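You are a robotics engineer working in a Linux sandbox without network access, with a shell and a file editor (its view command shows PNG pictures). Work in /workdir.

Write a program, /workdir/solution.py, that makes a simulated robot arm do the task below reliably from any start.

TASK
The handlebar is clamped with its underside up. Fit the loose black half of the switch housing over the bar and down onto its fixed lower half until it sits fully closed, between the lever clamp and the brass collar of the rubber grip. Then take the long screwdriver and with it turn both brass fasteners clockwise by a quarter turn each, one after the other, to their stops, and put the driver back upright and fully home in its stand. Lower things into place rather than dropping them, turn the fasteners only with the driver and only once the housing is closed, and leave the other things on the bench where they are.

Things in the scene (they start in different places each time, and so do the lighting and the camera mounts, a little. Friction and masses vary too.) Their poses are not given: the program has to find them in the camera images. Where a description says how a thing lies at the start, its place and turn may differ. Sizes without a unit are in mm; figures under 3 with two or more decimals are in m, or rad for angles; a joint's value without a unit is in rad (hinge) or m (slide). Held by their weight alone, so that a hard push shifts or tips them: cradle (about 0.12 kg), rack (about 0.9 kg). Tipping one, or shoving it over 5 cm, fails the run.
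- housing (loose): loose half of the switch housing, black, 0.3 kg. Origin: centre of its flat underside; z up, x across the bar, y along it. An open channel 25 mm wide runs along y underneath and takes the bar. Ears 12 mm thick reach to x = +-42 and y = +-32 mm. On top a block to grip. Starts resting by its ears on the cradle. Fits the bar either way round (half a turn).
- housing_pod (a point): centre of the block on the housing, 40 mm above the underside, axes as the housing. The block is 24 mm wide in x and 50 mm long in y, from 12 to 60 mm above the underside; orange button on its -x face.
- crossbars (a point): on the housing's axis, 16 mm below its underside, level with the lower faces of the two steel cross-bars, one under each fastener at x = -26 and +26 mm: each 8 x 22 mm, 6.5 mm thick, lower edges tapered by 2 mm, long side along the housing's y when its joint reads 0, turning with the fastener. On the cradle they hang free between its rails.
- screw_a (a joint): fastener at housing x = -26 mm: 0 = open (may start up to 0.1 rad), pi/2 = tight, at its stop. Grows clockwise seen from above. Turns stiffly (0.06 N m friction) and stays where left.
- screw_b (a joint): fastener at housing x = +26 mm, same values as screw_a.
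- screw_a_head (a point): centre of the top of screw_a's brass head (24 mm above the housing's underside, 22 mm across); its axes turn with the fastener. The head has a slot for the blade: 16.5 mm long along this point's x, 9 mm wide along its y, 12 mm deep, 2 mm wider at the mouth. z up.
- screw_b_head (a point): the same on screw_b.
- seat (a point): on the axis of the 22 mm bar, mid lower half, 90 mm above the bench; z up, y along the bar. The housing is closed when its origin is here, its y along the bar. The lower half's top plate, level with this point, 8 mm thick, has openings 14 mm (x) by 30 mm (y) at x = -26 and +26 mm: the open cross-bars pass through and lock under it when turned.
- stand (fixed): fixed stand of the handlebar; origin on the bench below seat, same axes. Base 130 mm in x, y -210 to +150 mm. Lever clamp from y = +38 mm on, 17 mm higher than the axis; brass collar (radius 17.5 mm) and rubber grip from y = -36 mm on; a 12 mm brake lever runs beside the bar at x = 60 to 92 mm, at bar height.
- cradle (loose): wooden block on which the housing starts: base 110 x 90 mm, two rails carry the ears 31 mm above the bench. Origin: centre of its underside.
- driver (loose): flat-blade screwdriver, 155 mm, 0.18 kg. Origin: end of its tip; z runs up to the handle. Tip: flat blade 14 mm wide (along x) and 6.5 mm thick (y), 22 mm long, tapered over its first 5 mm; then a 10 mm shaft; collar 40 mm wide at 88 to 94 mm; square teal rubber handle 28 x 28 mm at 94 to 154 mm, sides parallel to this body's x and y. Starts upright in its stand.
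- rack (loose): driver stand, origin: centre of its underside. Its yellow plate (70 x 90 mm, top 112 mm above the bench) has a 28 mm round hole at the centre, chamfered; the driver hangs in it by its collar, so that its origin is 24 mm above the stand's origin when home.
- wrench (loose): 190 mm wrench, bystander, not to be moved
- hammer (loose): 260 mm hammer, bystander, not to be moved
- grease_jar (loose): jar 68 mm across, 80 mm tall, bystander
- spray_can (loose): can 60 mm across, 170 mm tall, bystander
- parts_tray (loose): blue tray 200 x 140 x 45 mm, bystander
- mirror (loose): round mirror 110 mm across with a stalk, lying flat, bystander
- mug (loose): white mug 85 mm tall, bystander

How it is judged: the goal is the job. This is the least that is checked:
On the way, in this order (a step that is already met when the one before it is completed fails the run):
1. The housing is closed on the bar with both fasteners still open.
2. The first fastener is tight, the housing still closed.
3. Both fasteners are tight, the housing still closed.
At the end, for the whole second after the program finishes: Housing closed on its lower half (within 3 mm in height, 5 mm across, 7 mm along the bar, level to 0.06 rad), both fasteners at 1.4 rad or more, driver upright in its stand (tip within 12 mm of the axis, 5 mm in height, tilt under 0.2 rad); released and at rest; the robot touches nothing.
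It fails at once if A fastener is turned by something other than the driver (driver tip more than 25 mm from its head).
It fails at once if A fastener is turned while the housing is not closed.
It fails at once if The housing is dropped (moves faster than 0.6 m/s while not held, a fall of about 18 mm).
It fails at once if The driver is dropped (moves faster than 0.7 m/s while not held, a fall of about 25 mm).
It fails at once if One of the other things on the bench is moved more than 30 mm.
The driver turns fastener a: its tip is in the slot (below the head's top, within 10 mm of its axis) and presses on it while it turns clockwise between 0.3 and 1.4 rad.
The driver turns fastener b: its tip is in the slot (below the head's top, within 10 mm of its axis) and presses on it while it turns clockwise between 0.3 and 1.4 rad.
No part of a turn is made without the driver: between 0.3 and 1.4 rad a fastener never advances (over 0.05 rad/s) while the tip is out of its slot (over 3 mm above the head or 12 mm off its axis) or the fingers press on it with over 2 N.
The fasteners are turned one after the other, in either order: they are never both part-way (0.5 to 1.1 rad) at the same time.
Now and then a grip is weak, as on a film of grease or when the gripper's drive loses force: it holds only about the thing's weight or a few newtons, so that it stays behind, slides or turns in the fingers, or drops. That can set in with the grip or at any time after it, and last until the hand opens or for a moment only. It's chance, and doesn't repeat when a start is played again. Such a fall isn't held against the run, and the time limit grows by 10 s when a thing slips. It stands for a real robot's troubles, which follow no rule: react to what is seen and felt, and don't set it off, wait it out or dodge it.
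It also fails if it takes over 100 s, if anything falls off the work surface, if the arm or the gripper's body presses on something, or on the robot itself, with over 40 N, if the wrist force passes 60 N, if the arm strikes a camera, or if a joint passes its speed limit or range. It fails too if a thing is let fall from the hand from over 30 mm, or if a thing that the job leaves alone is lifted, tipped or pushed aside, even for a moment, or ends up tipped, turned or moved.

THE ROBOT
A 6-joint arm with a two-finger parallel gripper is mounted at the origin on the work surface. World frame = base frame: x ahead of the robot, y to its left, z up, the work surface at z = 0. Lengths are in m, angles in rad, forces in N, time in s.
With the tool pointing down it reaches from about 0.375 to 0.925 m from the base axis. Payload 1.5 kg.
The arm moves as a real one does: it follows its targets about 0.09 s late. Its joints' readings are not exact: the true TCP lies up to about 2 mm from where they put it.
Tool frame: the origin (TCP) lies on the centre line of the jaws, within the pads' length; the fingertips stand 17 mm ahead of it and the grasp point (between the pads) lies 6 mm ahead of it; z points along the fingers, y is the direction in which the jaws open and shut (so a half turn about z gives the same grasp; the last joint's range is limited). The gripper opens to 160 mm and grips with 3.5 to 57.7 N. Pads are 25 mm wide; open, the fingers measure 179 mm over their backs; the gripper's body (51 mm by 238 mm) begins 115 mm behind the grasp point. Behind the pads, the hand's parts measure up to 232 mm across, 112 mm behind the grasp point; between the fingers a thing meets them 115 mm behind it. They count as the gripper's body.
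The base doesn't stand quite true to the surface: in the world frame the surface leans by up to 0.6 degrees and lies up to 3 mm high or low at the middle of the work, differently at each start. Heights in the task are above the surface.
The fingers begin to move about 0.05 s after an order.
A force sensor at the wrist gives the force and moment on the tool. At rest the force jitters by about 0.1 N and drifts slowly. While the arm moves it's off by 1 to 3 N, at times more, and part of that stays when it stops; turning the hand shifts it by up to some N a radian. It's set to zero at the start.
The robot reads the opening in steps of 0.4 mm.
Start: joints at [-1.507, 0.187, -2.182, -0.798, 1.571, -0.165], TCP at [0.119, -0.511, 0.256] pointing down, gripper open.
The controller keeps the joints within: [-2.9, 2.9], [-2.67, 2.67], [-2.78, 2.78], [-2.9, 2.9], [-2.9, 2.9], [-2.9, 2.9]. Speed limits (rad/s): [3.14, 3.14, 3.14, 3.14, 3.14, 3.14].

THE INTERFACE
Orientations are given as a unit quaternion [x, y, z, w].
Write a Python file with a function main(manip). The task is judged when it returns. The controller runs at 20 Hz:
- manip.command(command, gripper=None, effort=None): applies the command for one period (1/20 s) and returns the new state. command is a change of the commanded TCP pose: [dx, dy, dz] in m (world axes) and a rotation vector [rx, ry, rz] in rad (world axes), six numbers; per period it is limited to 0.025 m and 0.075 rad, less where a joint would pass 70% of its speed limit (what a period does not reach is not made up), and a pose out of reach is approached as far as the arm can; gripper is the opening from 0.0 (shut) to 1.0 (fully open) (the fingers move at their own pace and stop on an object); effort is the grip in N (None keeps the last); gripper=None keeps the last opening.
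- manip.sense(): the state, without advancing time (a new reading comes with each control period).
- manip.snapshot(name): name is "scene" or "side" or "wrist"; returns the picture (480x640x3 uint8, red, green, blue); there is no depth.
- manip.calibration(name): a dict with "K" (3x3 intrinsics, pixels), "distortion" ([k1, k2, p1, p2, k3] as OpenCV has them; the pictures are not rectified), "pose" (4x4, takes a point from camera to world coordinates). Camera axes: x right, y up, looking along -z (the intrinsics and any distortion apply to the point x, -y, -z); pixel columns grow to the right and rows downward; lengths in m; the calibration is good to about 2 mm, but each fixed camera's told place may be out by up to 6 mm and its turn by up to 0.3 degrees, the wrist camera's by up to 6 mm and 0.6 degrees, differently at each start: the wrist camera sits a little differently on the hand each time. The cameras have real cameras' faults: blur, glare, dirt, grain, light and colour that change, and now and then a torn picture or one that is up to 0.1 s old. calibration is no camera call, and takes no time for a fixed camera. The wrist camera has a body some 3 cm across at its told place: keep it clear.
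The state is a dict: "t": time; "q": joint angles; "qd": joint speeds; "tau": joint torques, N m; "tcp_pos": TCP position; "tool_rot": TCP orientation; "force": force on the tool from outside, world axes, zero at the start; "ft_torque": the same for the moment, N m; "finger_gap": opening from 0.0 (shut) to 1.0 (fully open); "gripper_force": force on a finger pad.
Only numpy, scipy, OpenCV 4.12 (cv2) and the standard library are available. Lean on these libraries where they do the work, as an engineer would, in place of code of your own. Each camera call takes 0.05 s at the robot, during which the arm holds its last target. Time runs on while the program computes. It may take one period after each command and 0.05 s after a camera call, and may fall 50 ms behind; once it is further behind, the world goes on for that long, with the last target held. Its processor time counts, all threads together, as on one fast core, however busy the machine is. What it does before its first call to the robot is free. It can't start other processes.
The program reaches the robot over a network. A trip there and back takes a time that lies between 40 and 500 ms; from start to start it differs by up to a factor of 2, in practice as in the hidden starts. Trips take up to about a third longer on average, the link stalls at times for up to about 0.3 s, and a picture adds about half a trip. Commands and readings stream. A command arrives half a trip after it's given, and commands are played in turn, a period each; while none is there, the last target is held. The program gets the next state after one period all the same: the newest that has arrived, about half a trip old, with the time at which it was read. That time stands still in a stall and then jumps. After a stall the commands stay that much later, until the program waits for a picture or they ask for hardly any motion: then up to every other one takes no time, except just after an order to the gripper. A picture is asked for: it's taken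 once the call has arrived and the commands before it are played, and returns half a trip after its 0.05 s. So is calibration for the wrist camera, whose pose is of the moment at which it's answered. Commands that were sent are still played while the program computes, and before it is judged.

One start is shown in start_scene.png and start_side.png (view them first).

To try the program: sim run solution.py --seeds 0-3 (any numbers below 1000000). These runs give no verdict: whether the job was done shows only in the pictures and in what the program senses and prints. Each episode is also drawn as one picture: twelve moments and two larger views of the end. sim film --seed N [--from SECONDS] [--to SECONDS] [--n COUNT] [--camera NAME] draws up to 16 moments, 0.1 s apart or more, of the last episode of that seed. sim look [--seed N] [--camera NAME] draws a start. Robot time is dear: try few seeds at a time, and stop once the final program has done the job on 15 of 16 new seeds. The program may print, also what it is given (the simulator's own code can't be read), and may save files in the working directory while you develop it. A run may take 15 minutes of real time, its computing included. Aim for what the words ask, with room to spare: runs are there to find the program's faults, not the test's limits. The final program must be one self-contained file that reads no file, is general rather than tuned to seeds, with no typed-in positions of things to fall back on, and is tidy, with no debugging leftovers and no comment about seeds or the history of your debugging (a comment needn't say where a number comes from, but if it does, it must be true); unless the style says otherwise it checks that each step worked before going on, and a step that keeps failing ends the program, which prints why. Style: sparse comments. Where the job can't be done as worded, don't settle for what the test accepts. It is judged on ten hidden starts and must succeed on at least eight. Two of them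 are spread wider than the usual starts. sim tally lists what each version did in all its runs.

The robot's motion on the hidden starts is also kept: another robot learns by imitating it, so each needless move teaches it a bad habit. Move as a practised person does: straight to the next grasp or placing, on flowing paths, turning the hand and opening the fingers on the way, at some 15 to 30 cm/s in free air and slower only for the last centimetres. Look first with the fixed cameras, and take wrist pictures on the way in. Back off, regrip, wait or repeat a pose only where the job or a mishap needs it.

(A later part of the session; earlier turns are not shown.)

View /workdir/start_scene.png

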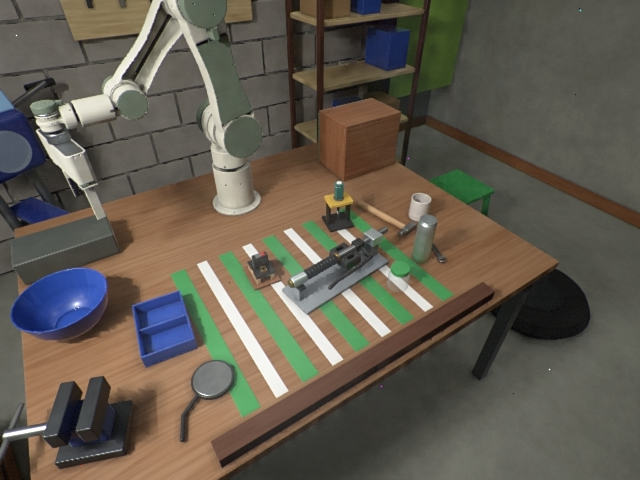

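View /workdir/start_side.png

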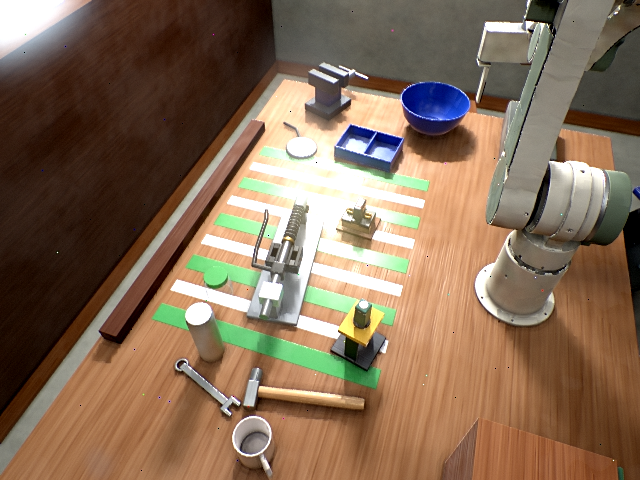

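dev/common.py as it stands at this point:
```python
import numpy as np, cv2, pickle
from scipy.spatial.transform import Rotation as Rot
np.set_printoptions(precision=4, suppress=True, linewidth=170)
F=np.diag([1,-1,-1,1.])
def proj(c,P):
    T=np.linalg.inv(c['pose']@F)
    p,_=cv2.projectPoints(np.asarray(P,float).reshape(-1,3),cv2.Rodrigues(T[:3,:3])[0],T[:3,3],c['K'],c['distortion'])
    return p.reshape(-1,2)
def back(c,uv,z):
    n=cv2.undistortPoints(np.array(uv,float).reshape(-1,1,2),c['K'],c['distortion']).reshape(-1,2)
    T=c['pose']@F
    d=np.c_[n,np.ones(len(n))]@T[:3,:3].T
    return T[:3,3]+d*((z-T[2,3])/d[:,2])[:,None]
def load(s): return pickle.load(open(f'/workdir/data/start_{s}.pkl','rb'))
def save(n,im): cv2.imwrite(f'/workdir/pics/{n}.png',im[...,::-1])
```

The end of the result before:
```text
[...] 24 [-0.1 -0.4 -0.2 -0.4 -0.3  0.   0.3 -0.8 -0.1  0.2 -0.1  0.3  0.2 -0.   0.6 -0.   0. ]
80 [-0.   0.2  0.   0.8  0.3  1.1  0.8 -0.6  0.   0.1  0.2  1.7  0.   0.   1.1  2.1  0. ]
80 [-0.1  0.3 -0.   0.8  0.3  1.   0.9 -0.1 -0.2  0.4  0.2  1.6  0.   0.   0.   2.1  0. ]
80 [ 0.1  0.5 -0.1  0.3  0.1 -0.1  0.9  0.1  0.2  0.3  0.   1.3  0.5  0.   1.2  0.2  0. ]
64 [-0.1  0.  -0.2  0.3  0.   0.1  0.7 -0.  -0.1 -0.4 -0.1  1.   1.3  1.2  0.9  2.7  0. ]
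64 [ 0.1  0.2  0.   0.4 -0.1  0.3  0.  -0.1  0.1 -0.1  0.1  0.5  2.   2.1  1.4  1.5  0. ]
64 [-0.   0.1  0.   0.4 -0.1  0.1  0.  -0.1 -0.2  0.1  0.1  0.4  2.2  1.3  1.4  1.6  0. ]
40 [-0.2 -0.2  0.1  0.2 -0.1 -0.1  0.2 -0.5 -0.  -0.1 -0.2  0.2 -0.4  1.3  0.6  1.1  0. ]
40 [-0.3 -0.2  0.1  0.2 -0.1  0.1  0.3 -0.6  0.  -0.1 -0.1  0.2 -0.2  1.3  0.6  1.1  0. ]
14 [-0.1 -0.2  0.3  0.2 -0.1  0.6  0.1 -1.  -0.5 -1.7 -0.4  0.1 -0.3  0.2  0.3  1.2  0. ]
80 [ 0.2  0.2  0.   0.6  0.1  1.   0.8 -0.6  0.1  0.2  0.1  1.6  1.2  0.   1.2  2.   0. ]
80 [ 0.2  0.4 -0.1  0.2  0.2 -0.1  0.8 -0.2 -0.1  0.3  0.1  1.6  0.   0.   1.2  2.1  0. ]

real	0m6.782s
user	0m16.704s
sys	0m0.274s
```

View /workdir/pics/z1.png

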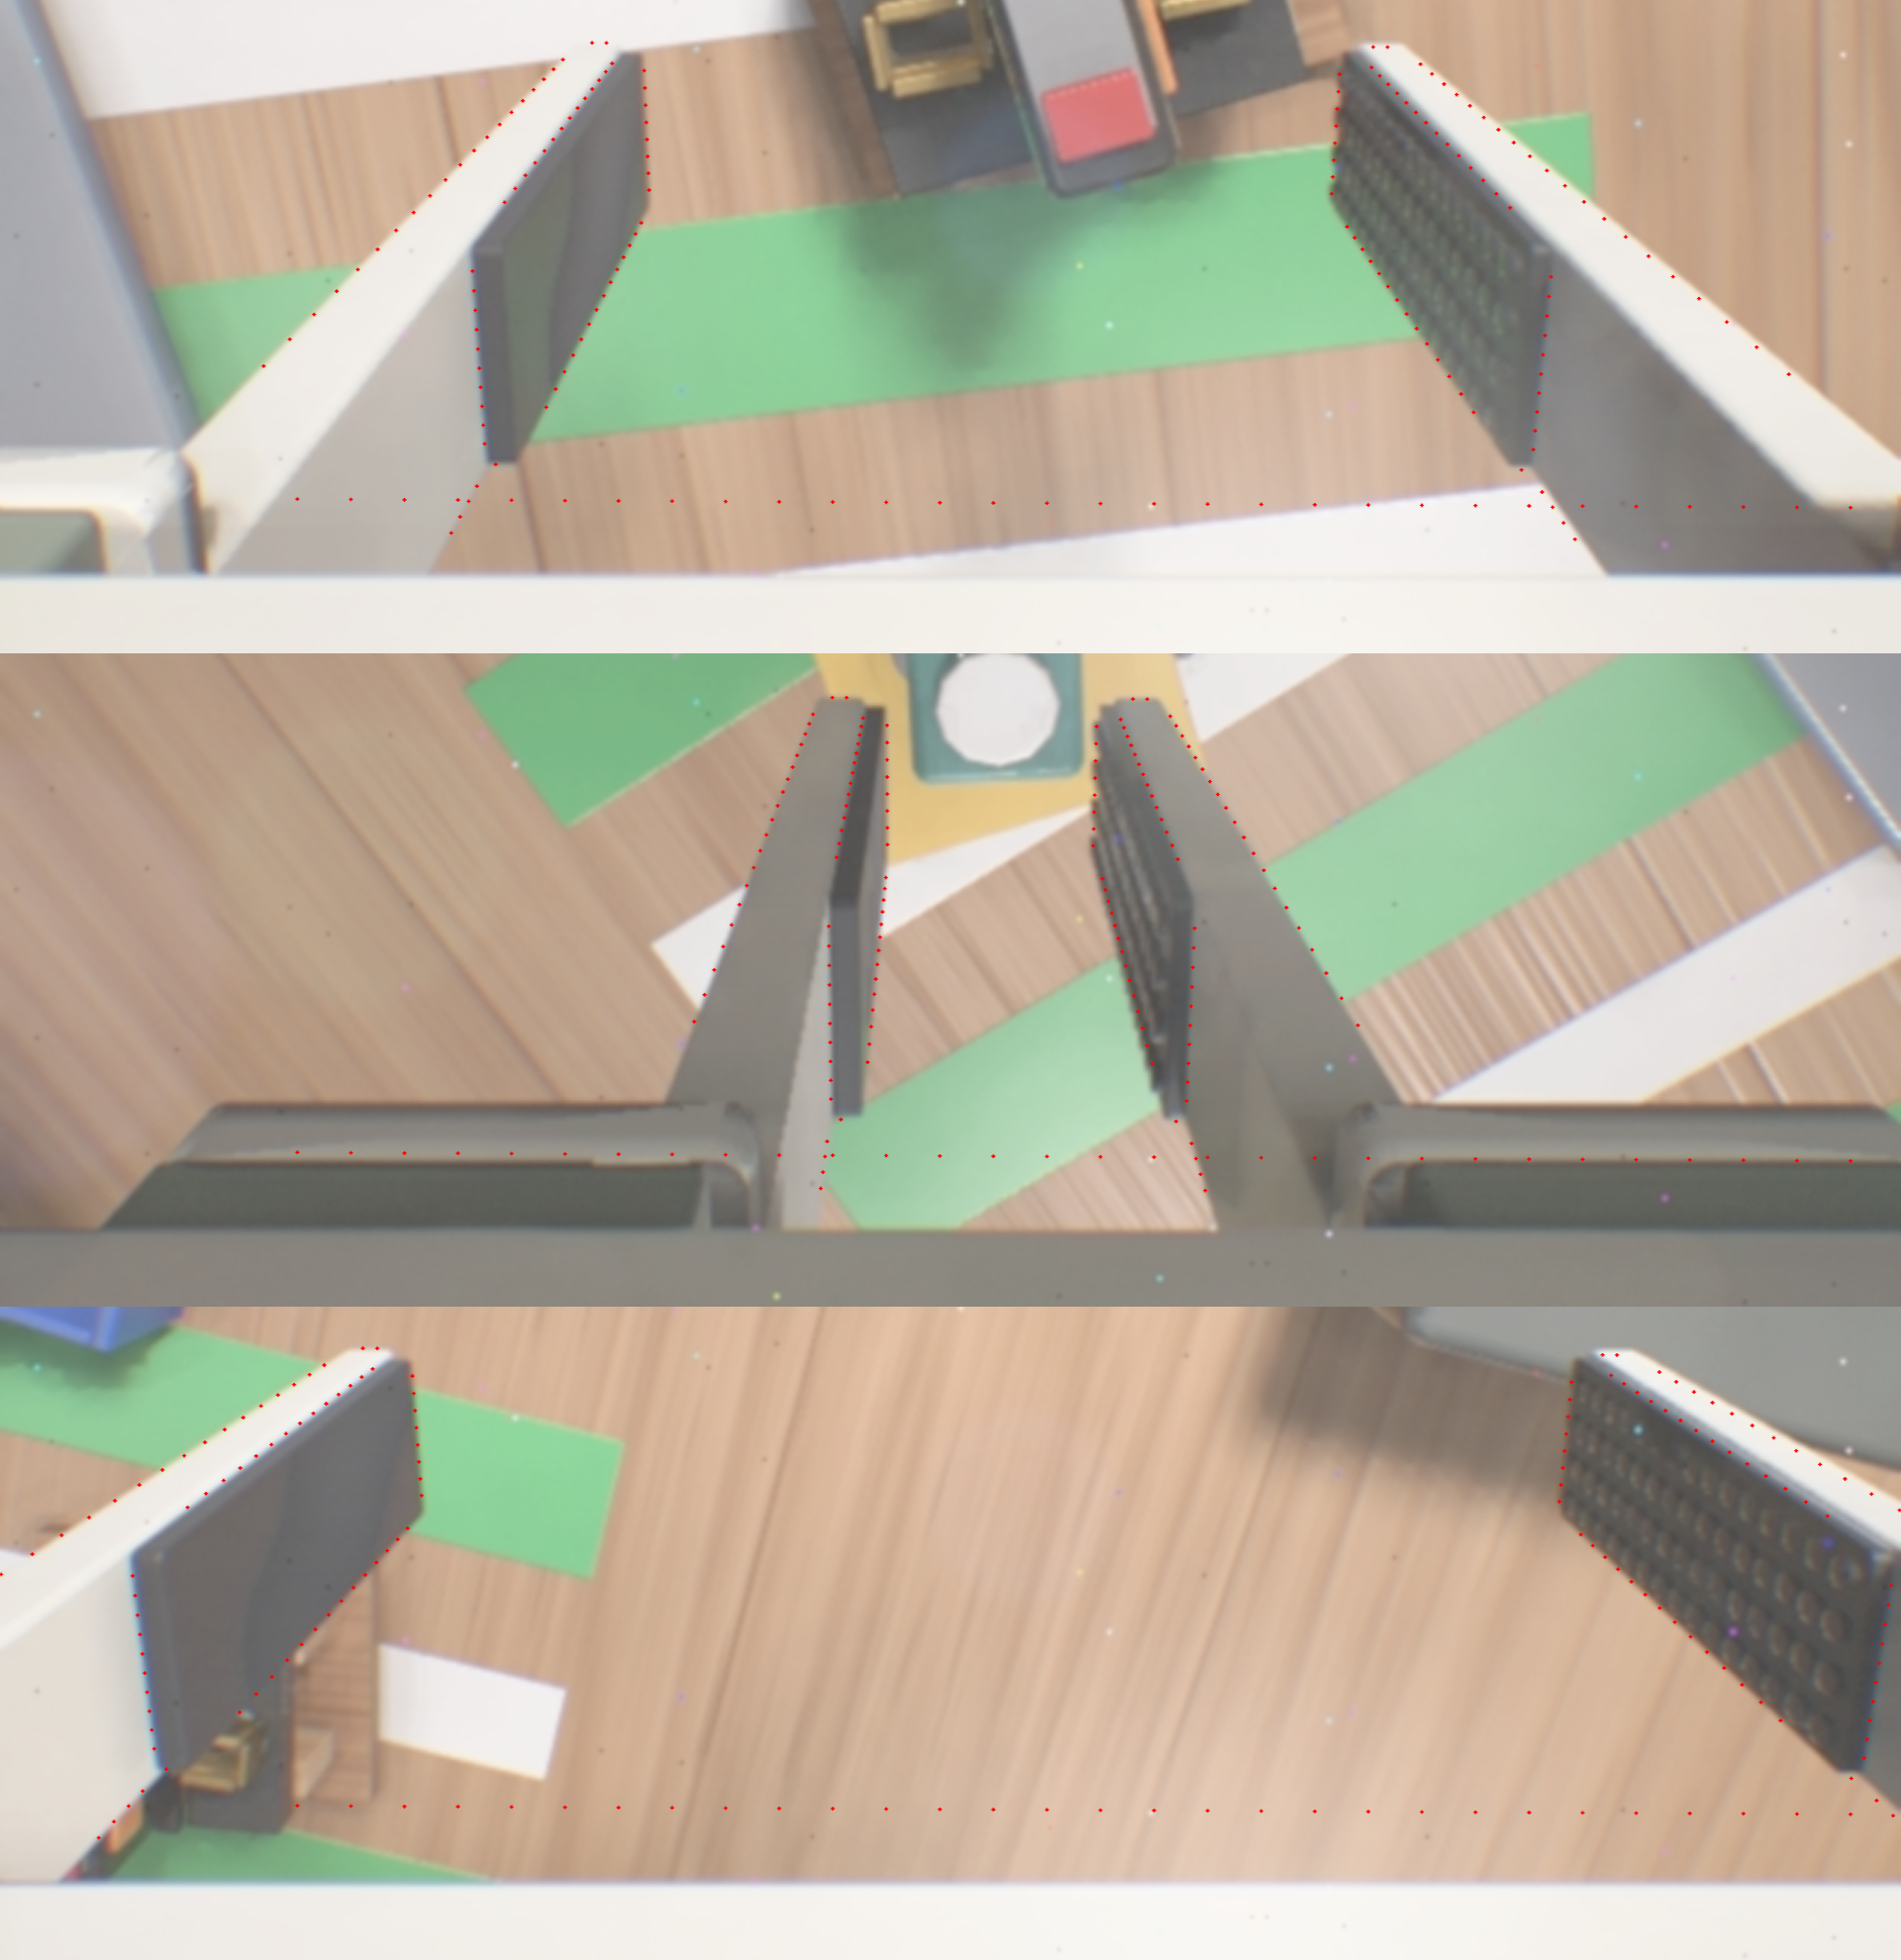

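```bash
cd /workdir/dev; cat > vision.py <<'E'
import cv2
import numpy as np
from scipy.spatial.transform import Rotation

cv2.setNumThreads(1)
MM = 1e-3


def frame(pos=(0, 0, 0), yaw=0.0, rot=None):
    T = np.eye(4)
    T[:3, :3] = Rotation.from_rotvec([0, 0, yaw]).as_matrix() if rot is None else rot
    T[:3, 3] = pos
    return T


def apply(T, points):
    return np.asarray(points, float) @ T[:3, :3].T + T[:3, 3]


def heading(T):
    return np.arctan2(T[1, 0], T[0, 0])


def wrap(angle, period=2 * np.pi):
    return (angle + period / 2) % period - period / 2


def outline(corners):
    return list(zip(corners, corners[1:] + corners[:1]))


def rect(x0, x1, y0, y1, z):
    return outline([(x0, y0, z), (x1, y0, z), (x1, y1, z), (x0, y1, z)])


def ring(radius, z):
    return outline([(radius * np.cos(a), radius * np.sin(a), z) for a in np.arange(12) * np.pi / 6])


def patch(tone, weight, xs, ys, z):
    return [(x, y, z, tone, weight / (len(xs) * len(ys))) for x in xs for y in ys]


DARK, YELLOW, RED, TEAL = 2, 3, 4, 5


class Model:
    def __init__(self, edges, solids=(), tones=(), step=3.0):
        self.edges = np.array(edges, float) * MM
        self.solids = np.array(solids, float).reshape(-1, 3, 2) * MM
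        self.tones = np.array(tones, float).reshape(-1, 5) * [MM, MM, MM, 1, 1]
        self.points, self.along = self.samples(step * MM)

    def samples(self, step):
        points, along = [], []
        for a, b in self.edges:
            length = np.linalg.norm(b - a)
            n = max(1, round(length / step))
            points.append(a + (np.arange(n)[:, None] + 0.5) / n * (b - a))
            along.append(np.tile((b - a) / length, (n, 1)))
        return np.vstack(points), np.vstack(along)

    def hides(self, eye, points):
        ray = points - eye
        ray = np.where(np.abs(ray) < 1e-9, 1e-9, ray)
        t = (self.solids[None] - eye[:, None]) / ray[:, None, :, None]
        enter, leave = t.min(3).max(2), t.max(3).min(2)
        end = 1 - 2.5 * MM / np.linalg.norm(ray, axis=1, keepdims=True)
        return ((enter < leave) & (enter < end) & (leave > 0)).any(1)


class View:
    def __init__(self, picture, K, pose, screens=()):
        median = cv2.medianBlur(picture, 3)
        speck = cv2.absdiff(picture, median).max(2, keepdims=True) > 40
        self.picture = picture
        self.image = cv2.GaussianBlur(np.where(speck, median, picture).astype(np.float32), (0, 0), 0.7)
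        self.K, self.pose, self.screens = K, pose, list(screens)

    def project(self, points):
        c = (points - self.pose[:3, 3]) @ self.pose[:3, :3] @ self.K.T
        return c[:, :2] / np.maximum(c[:, 2:], 1e-3)

    def sees(self, points, also=()):
        uv = self.project(points)
        seen = ((uv > 4) & (uv < np.array(self.image.shape[1::-1]) - 5)).all(1)
        for model, pose in self.screens + list(also):
            inverse = np.linalg.inv(pose)
            seen &= ~model.hides(apply(inverse, self.pose[:3, 3]), apply(inverse, points))
        return seen

    def layer(self, corner, cell, shape, z):
        """Edge directions and tones of the picture, as if all of it lay at height z."""
        plane = np.array([[0, cell, corner[0]], [cell, 0, corner[1]], [0, 0, z], [0, 0, 1]])
        H = self.K @ np.linalg.inv(self.pose)[:3] @ plane
        flags = cv2.INTER_LINEAR | cv2.WARP_INVERSE_MAP
        top = cv2.warpPerspective(self.image, H, shape[::-1], flags=flags, borderMode=cv2.BORDER_REPLICATE)
        rows, cols = np.mgrid[4:shape[0]:8, 4:shape[1]:8]
        grid = np.c_[corner + cell * np.c_[rows.ravel(), cols.ravel()], np.full(rows.size, z)]
        seen = cv2.resize(self.sees(grid).reshape(rows.shape).astype(np.float32), shape[::-1])
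        r, g, b = cv2.split(top)
        grey = (r + g + b) / 3
        around = (round(0.1 / cell) | 1,) * 2
        mean = cv2.blur(grey, around)
        spread = cv2.blur(np.abs(grey - mean), around) + 3
        gx, gy = (cv2.Sobel(top, cv2.CV_32F, *order, scale=1 / 8) for order in ((0, 1), (1, 0)))
        xx, yy, xy = (cv2.transform(p, np.ones((1, 3))) for p in (gx * gx, gy * gy, gx * gy))
        norm = xx + yy + (0.35 * spread) ** 2
        maps = [(xx - yy) / norm, 2 * xy / norm, np.tanh((mean - grey) / (1.5 * spread)),
                *(np.clip(c / (grey + 20), 0, 0.3) / 0.3 for c in (
                    np.minimum(r, g) - b - np.abs(r - 1.15 * g), r - g - 2 * np.abs(g - b), np.minimum(g, b) - r))]
        return np.array(maps) * seen

    def edges_near(self, uv, normal, reach):
        """For each pixel, how far along its normal the likeliest edge lies, and how clear it is."""
        s = np.arange(-reach - 1.5, reach + 1.6, 0.5)
        side = np.arange(-2, 3)[:, None, None] * (normal[:, ::-1] * [-1, 1])
        at = ((uv + side).reshape(-1, 1, 2) + s[:, None] * np.tile(normal, (5, 1))[:, None]).astype(np.float32)
        profile = cv2.remap(self.image, at, None, cv2.INTER_LINEAR, borderMode=cv2.BORDER_REPLICATE)
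        profile = profile.reshape(5, len(uv), len(s), 3).mean(0)
        slope = np.linalg.norm(profile[:, 2:] - profile[:, :-2], axis=2)
        before, here, after = slope[:, :-2], slope[:, 1:-1], slope[:, 2:]
        s = s[2:-2]
        merit = ((here >= after) & (here > before)) * np.sqrt(here) * np.exp(-(s / reach) ** 2)
        pick = np.arange(len(uv)), merit.argmax(1)
        a, b, c = before[pick], here[pick], after[pick]
        offset = s[pick[1]] + np.clip(0.25 * (a - c) / np.minimum(a - 2 * b + c, -1e-6), -0.5, 0.5)
        return offset, (merit[pick] > 0) * np.clip((b - 2) / 10, 0, 1)


def search(views, model, centre, half, cell, yaws, allowed=None, rest=np.eye(3)):
    """Best match of a model over places around centre and over yaws: (pose, score)."""
    points, along = (p @ rest.T for p in model.samples(4 * cell))
    flat = np.abs(along[:, 2]) < 0.5
    angle = np.arctan2(along[flat, 1], along[flat, 0]) + np.pi / 2
    points = np.vstack([points[flat], model.tones[:, :3] @ rest.T])
    levels, level = np.unique(np.round(points[:, 2] / (2 * cell)), return_inverse=True)
    pad = int(np.hypot(*points[:, :2].T).max() / cell) + 2
    n = np.round(np.broadcast_to(half, 2) / cell).astype(int)
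    corner, (rows, cols) = centre[:2] - (n + pad) * cell, 2 * n + 1
    layers = [sum(view.layer(corner, cell, (rows + 2 * pad, cols + 2 * pad), centre[2] + points[level == k, 2].mean())
                  for view in views) / len(views) for k in range(len(levels))]
    places = np.moveaxis(np.mgrid[-n[0]:n[0] + 1, -n[1]:n[1] + 1], 0, -1) * cell + centre[:2]
    barred = 0 if allowed is None else np.where(allowed(places), 0, 9)
    best = None, -np.inf
    for yaw in yaws:
        turn = frame(yaw=yaw)
        cells = np.round(apply(turn, points)[:, :2] / cell).astype(int) + pad
        twice = 2 * (angle + yaw)
        terms = [((0, c), (1, s)) for c, s in zip(np.cos(twice) / len(angle), np.sin(twice) / len(angle))]
        terms += [((int(tone), weight),) for tone, weight in model.tones[:, 3:]]
        score = np.zeros((rows, cols), np.float32)
        for (i, j), k, pairs in zip(cells, level, terms):
            for tone, weight in pairs:
                cv2.scaleAdd(layers[k][tone, i:i + rows, j:j + cols], weight, score, score)
        score -= barred
        at = np.unravel_index(score.argmax(), score.shape)
        if score[at] > best[1]:
            best = frame([*places[at], centre[2]], rot=turn[:3, :3] @ rest), float(score[at])
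    return best


def nudge(pose, twist):
    return pose @ frame(twist[:3], rot=Rotation.from_rotvec(twist[3:]).as_matrix())


def refine(sightings, guess, sigma, reaches=(5, 3, 2, 2), start=None):
    """Fit model edges to the pictures, held to the guess by sigma (own axes): (pose, share of edges found)."""
    twist = np.zeros(6) if start is None else np.array(start, float)
    for reach in reaches:
        pose = nudge(guess, twist)
        rows, offsets, clear = [], [], []
        for view, model in sightings:
            points = apply(pose, model.points)
            seen = view.sees(points, [(model, pose)])
            if not seen.any():
                continue
            points, own = points[seen], model.points[seen]
            uv = view.project(points)
            along = view.project(points + 1e-4 * model.along[seen] @ pose[:3, :3].T) - uv
            normal = along[:, ::-1] * [-1, 1] / (np.linalg.norm(along, axis=1, keepdims=True) + 1e-12)
            offset, weight = view.edges_near(uv, normal, reach)
            shift = np.stack([((view.project(points + 1e-5 * axis) - uv) * normal).sum(1) / 1e-5
                              for axis in pose[:3, :3].T], 1)
            rows.append(np.c_[shift, np.cross(own, shift)])
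            offsets.append(offset)
            clear.append(weight)
        if not rows:
            return guess, 0.0
        J, offsets, clear = np.vstack(rows), np.concatenate(offsets), np.concatenate(clear)
        step, hold = np.zeros(6), 1 / np.square(sigma)
        for scale in np.geomspace(reach, reach / 4, 6):
            w = 0.5 * clear / (1 + ((offsets - J @ step) / scale) ** 2) ** 2
            step = np.linalg.solve(J.T @ (J * w[:, None]) + np.diag(hold), J.T @ (w * offsets) - hold * twist)
        twist += step
    return nudge(guess, twist), float(np.mean((np.abs(offsets - J @ step) < 1) & (clear > 0.15)))


def mirrored(edges):
    return edges + [tuple((-x, -y, z) for x, y, z in edge) for edge in edges]


EARS = mirrored([((42, -32, 12), (42, 32, 12)), ((14, 32, 12), (42, 32, 12)), ((14, -32, 12), (42, -32, 12))])
HOUSING_SOLIDS = [(-42, 42, -32, 32, 0, 12), (-12.5, 12.5, -25.5, 25.5, 12, 60), (-14.5, -12, -13, 13, 42, 52)]
HOUSING = Model(
    EARS + rect(-9, 9, -15, 4.2, 60.4) + rect(-8.5, 8.5, 4.2, 16.2, 60.4)[1:]
    + mirrored([((18, y, 23.5), (34, y, 23.5)) for y in (-9, 9)] + [((37, -7, 23.5), (37, 7, 23.5))]),
    HOUSING_SOLIDS,
    patch(DARK, 0.5, (-36, -22, 22, 36), (-24, 24), 12) + patch(RED, 0.15, (-4, 4), (10,), 60), step=2)
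CRADLED = Model(
    EARS + rect(-55, 55, -45, 45, -23), HOUSING_SOLIDS,
    patch(DARK, 0.8, (-36, -18, 0, 18, 36), (-24, 24), 12) + patch(DARK, 0.3, (0,), (-20, -8, 20), 45)
    + patch(DARK, -0.25, (-56, 56), (-30, 0, 30), -5) + patch(DARK, -0.25, (-30, 0, 30), (-48, 48), -5)
    + patch(RED, 0.3, (0,), (10,), 60))
STAND_SOLIDS = [(-42, 42, -32, 32, -40, 0), (-11, 11, -32, 190, -11, 8), (-17, 17, 38, 72, -17, 17),
                (-17, 17, -220, -36, -15, 15), (-23, 23, 100, 144, -82, 22), (60, 92, -145, 57, -6, 6)]
SEAT = Model(
    mirrored(rect(19, 33, -15, 15, 0) + [((42, -32, 0), (42, 32, 0)), ((14, 32, 0), (42, 32, 0)),
                                         ((14, -32, 0), (42, -32, 0))]
             + [((11, -32, 0), (11, 32, 0))]),
    STAND_SOLIDS, patch(DARK, 0.3, (-26, 26), (-10, 0, 10), 0), step=2)
STAND = Model(
    rect(-65, 65, -210, 150, -82), STAND_SOLIDS,
    patch(DARK, 0.3, (0,), range(-160, -50, 15), 0) + patch(DARK, 0.3, (-30, 30), (-22, 0, 22), 0)
    + patch(DARK, 0.1, (0,), (48, 62), 0) + patch(DARK, 0.2, (77,), range(-105, 0, 20), 0)
    + patch(DARK, -0.15, (0,), (-195, 122), 15), step=8)
RACK = Model(rect(-35, 35, -45, 45, 0), [(-19, 19, -19, 19, 0, 66)],
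             patch(YELLOW, 1.0, (-26, 26), (-36, -12, 12, 36), 0) + patch(TEAL, 0.3, (0,), (0,), 36))
DRIVER = Model(rect(-14, 14, -14, 14, 152) + ring(10, 155), (),
               patch(TEAL, 0.3, (-11, 11), (-11, 11), 154), step=2)


def fixed_view(picture, cal):
    return View(cv2.undistort(picture, cal["K"], cal["distortion"]), cal["K"], cal["pose"] * [1, -1, -1, 1])


def turns(step, span=2 * np.pi, about=0.0):
    return about + np.arange(-span / 2, span / 2, step)


def within_reach(places):
    radius = np.linalg.norm(places, axis=-1)
    return (radius > 0.33) & (radius < 0.93)


def survey(views):
    def find(model, z, yaws, allowed):
        pose, score = search(views, model, np.array([0.58, 0, z]), (0.32, 0.5), 0.006, yaws, allowed)
        fine, _ = search(views, model, pose[:3, 3], 0.012, 0.003, turns(0.03, 0.3, heading(pose)))
        return fine, score

    seat, a = find(STAND, 0.090, turns(0.06), within_reach)

    def off_stand(places):
        own = (places - seat[:2, 3]) @ seat[:2, :2]
        return within_reach(places) & (np.abs(own - [0, -0.03]) > [0.09, 0.205]).any(-1)

    rack, b = find(RACK, 0.112, turns(0.2, np.pi), off_stand)
    housing, c = find(CRADLED, 0.031, turns(0.2), lambda p: off_stand(p) & (np.linalg.norm(p - rack[:2, 3], axis=-1) > 0.085))
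    return (seat, a), (rack, b), (housing, c)
E
cat > t1.py <<'E'
from common import *
from vision import *
import time,sys
ims=[]
for s in range(24):
    d=load(s); t=time.process_time()
    V=[fixed_view(d[n][1],d[n][0]) for n in('scene','side')]
    r=survey(V); t=time.process_time()-t
    def second(model,pose,z,yaws,rad):
        return search(V,model,np.array([0.58,0,z]),(0.32,0.5),0.006,yaws,lambda p:within_reach(p)&(np.linalg.norm(p-pose[:2,3],axis=-1)>rad)&((model is STAND)|((np.abs((p-r[0][0][:2,3])@r[0][0][:2,:2]-[0,-0.03])>[0.09,0.205]).any(-1)&((model is RACK)|(np.linalg.norm(p-r[1][0][:2,3],axis=-1)>0.085)))))[1]
    sec=[second(STAND,r[0][0],0.09,turns(0.06),0.04),second(RACK,r[1][0],0.112,turns(0.2,np.pi),0.05),second(CRADLED,r[2][0],0.031,turns(0.2),0.05)]
    print(s,'%.2fs'%t,*['%s %5.2f sc %.2f/%.2f |'%(np.round(p[:2,3],3),heading(p),sc,s2) for (p,sc),s2 in zip(r,sec)])
    im=cv2.resize(V[0].picture,None,fx=1.5,fy=1.5,interpolation=cv2.INTER_CUBIC)
    for (p,_),m in zip(r,(STAND,RACK,HOUSING)):
        for e in m.edges[:10]:
            u=(V[0].project(apply(p,e))*1.5).astype(int); cv2.line(im,tuple(u[0].tolist()),tuple(u[1].tolist()),(255,0,255),1)
    im=im[240:555,240:720].copy(); cv2.putText(im,str(s),(5,20),0,0.7,(255,0,0),2); ims.append(im)
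save('z1',np.vstack([np.hstack(ims[i:i+4]) for i in range(0,24,4)]))
E
OMP_NUM_THREADS=1 OPENBLAS_NUM_THREADS=1 python3 t1.py
```

View /workdir/pics/z1.png

```text
0 0.29s [ 0.64  -0.057] -0.17 sc 1.13/0.87 | [ 0.46  -0.216] -0.28 sc 1.11/0.83 | [0.511 0.378] -0.00 sc 1.11/0.89 |
1 0.29s [0.706 0.054]  0.19 sc 1.09/0.80 | [ 0.502 -0.219] -0.03 sc 1.45/0.81 | [0.517 0.192] -0.28 sc 1.19/0.80 |
2 0.29s [0.706 0.006] -0.14 sc 1.09/0.90 | [ 0.532 -0.165] -0.20 sc 1.28/0.80 | [0.439 0.321] -0.23 sc 1.32/0.66 |
3 0.28s [ 0.601 -0.117]  0.04 sc 1.17/0.67 | [ 0.403 -0.306] -0.06 sc 1.07/0.80 | [0.496 0.111] -0.17 sc 1.09/0.86 |
4 0.29s [0.616 0.105]  0.07 sc 1.13/0.77 | [0.415 0.258] -0.20 sc 1.41/0.85 | [ 0.49  -0.207]  0.03 sc 1.24/0.85 |
5 0.29s [0.631 0.108] -0.08 sc 1.12/0.66 | [0.391 0.327] -0.20 sc 1.56/0.84 | [ 0.364 -0.309] -0.46 sc 1.30/0.70 |
6 0.28s [0.706 0.087] -0.08 sc 0.99/0.79 | [0.517 0.279]  0.23 sc 1.46/0.85 | [ 0.553 -0.231] -0.28 sc 1.23/0.86 |
7 0.26s [0.562 0.072] -0.23 sc 1.09/0.68 | [0.352 0.345]  0.12 sc 1.52/0.76 | [ 0.481 -0.468] -3.00 sc 0.84/0.84 |
8 0.28s [0.721 0.036]  0.07 sc 0.96/0.89 | [0.565 0.231]  0.03 sc 1.39/0.75 | [ 0.478 -0.207] -2.82 sc 0.87/0.81 |
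9 0.29s [ 0.667 -0.072]  0.10 sc 1.08/0.71 | [0.421 0.156] -0.26 sc 1.45/0.80 | [ 0.397 -0.237]  0.18 sc 1.10/0.72 |
10 0.28s [0.652 0.009] -0.11 sc 1.12/0.71 | [0.463 0.234] -0.06 sc 1.52/0.80 | [ 0.382 -0.249] -0.00 sc 1.09/0.68 |
11 0.27s [ 0.634 -0.099] -0.05 sc 1.11/0.64 | [ 0.478 -0.366] -0.11 sc 1.22/0.86 | [0.43  0.105] -0.71 sc 1.01/0.67 |
12 0.28s [ 0.574 -0.027] -0.11 sc 1.16/0.67 | [ 0.382 -0.321]  0.03 sc 1.50/1.13 | [0.367 0.267] -0.22 sc 1.20/0.76 |
13 0.29s [0.703 0.024] -0.08 sc 1.07/0.97 | [0.52  0.288]  0.12 sc 1.52/0.91 | [ 0.442 -0.192] -0.06 sc 1.27/0.79 |
14 0.30s [ 0.688 -0.063]  0.13 sc 1.16/0.81 | [0.463 0.171] -0.28 sc 1.04/0.81 | [ 0.52  -0.147] -0.00 sc 1.42/0.73 |
15 0.27s [0.607 0.066] -0.14 sc 0.94/0.64 | [0.391 0.285]  0.20 sc 1.57/0.92 | [ 0.433 -0.237] -0.45 sc 1.03/0.79 |
16 0.27s [ 0.595 -0.033]  0.16 sc 1.05/0.86 | [0.427 0.135] -0.28 sc 1.43/0.75 | [ 0.358 -0.288]  2.89 sc 1.25/0.78 |
17 0.27s [ 0.652 -0.129] -0.05 sc 1.07/0.82 | [0.448 0.078]  0.06 sc 1.31/0.78 | [ 0.445 -0.213] -2.71 sc 1.01/0.80 |
18 0.27s [0.673 0.066] -0.17 sc 1.18/0.64 | [0.478 0.222]  0.20 sc 1.42/0.88 | [ 0.508 -0.153] -0.06 sc 1.27/0.81 |
19 0.29s [ 0.694 -0.033] -0.11 sc 1.05/0.78 | [0.502 0.165] -0.05 sc 1.43/0.79 | [ 0.502 -0.105]  0.03 sc 1.24/0.95 |
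20 0.28s [ 0.67  -0.075] -0.17 sc 1.14/0.72 | [0.472 0.165]  0.20 sc 1.51/0.88 | [ 0.373 -0.255]  0.49 sc 1.11/0.75 |
21 0.29s [ 0.592 -0.114] -0.02 sc 1.02/0.74 | [ 0.448 -0.27 ] -0.06 sc 1.37/0.74 | [0.475 0.15 ] -0.43 sc 1.28/0.81 |
22 0.28s [0.712 0.096] -0.14 sc 1.10/0.84 | [ 0.481 -0.153]  0.29 sc 1.67/0.87 | [0.562 0.195] -0.31 sc 1.33/0.85 |
23 0.29s [0.685 0.093] -0.14 sc 1.17/0.87 | [ 0.481 -0.114]  0.11 sc 0.95/0.92 | [0.424 0.255] -0.40 sc 1.14/0.91 |
```

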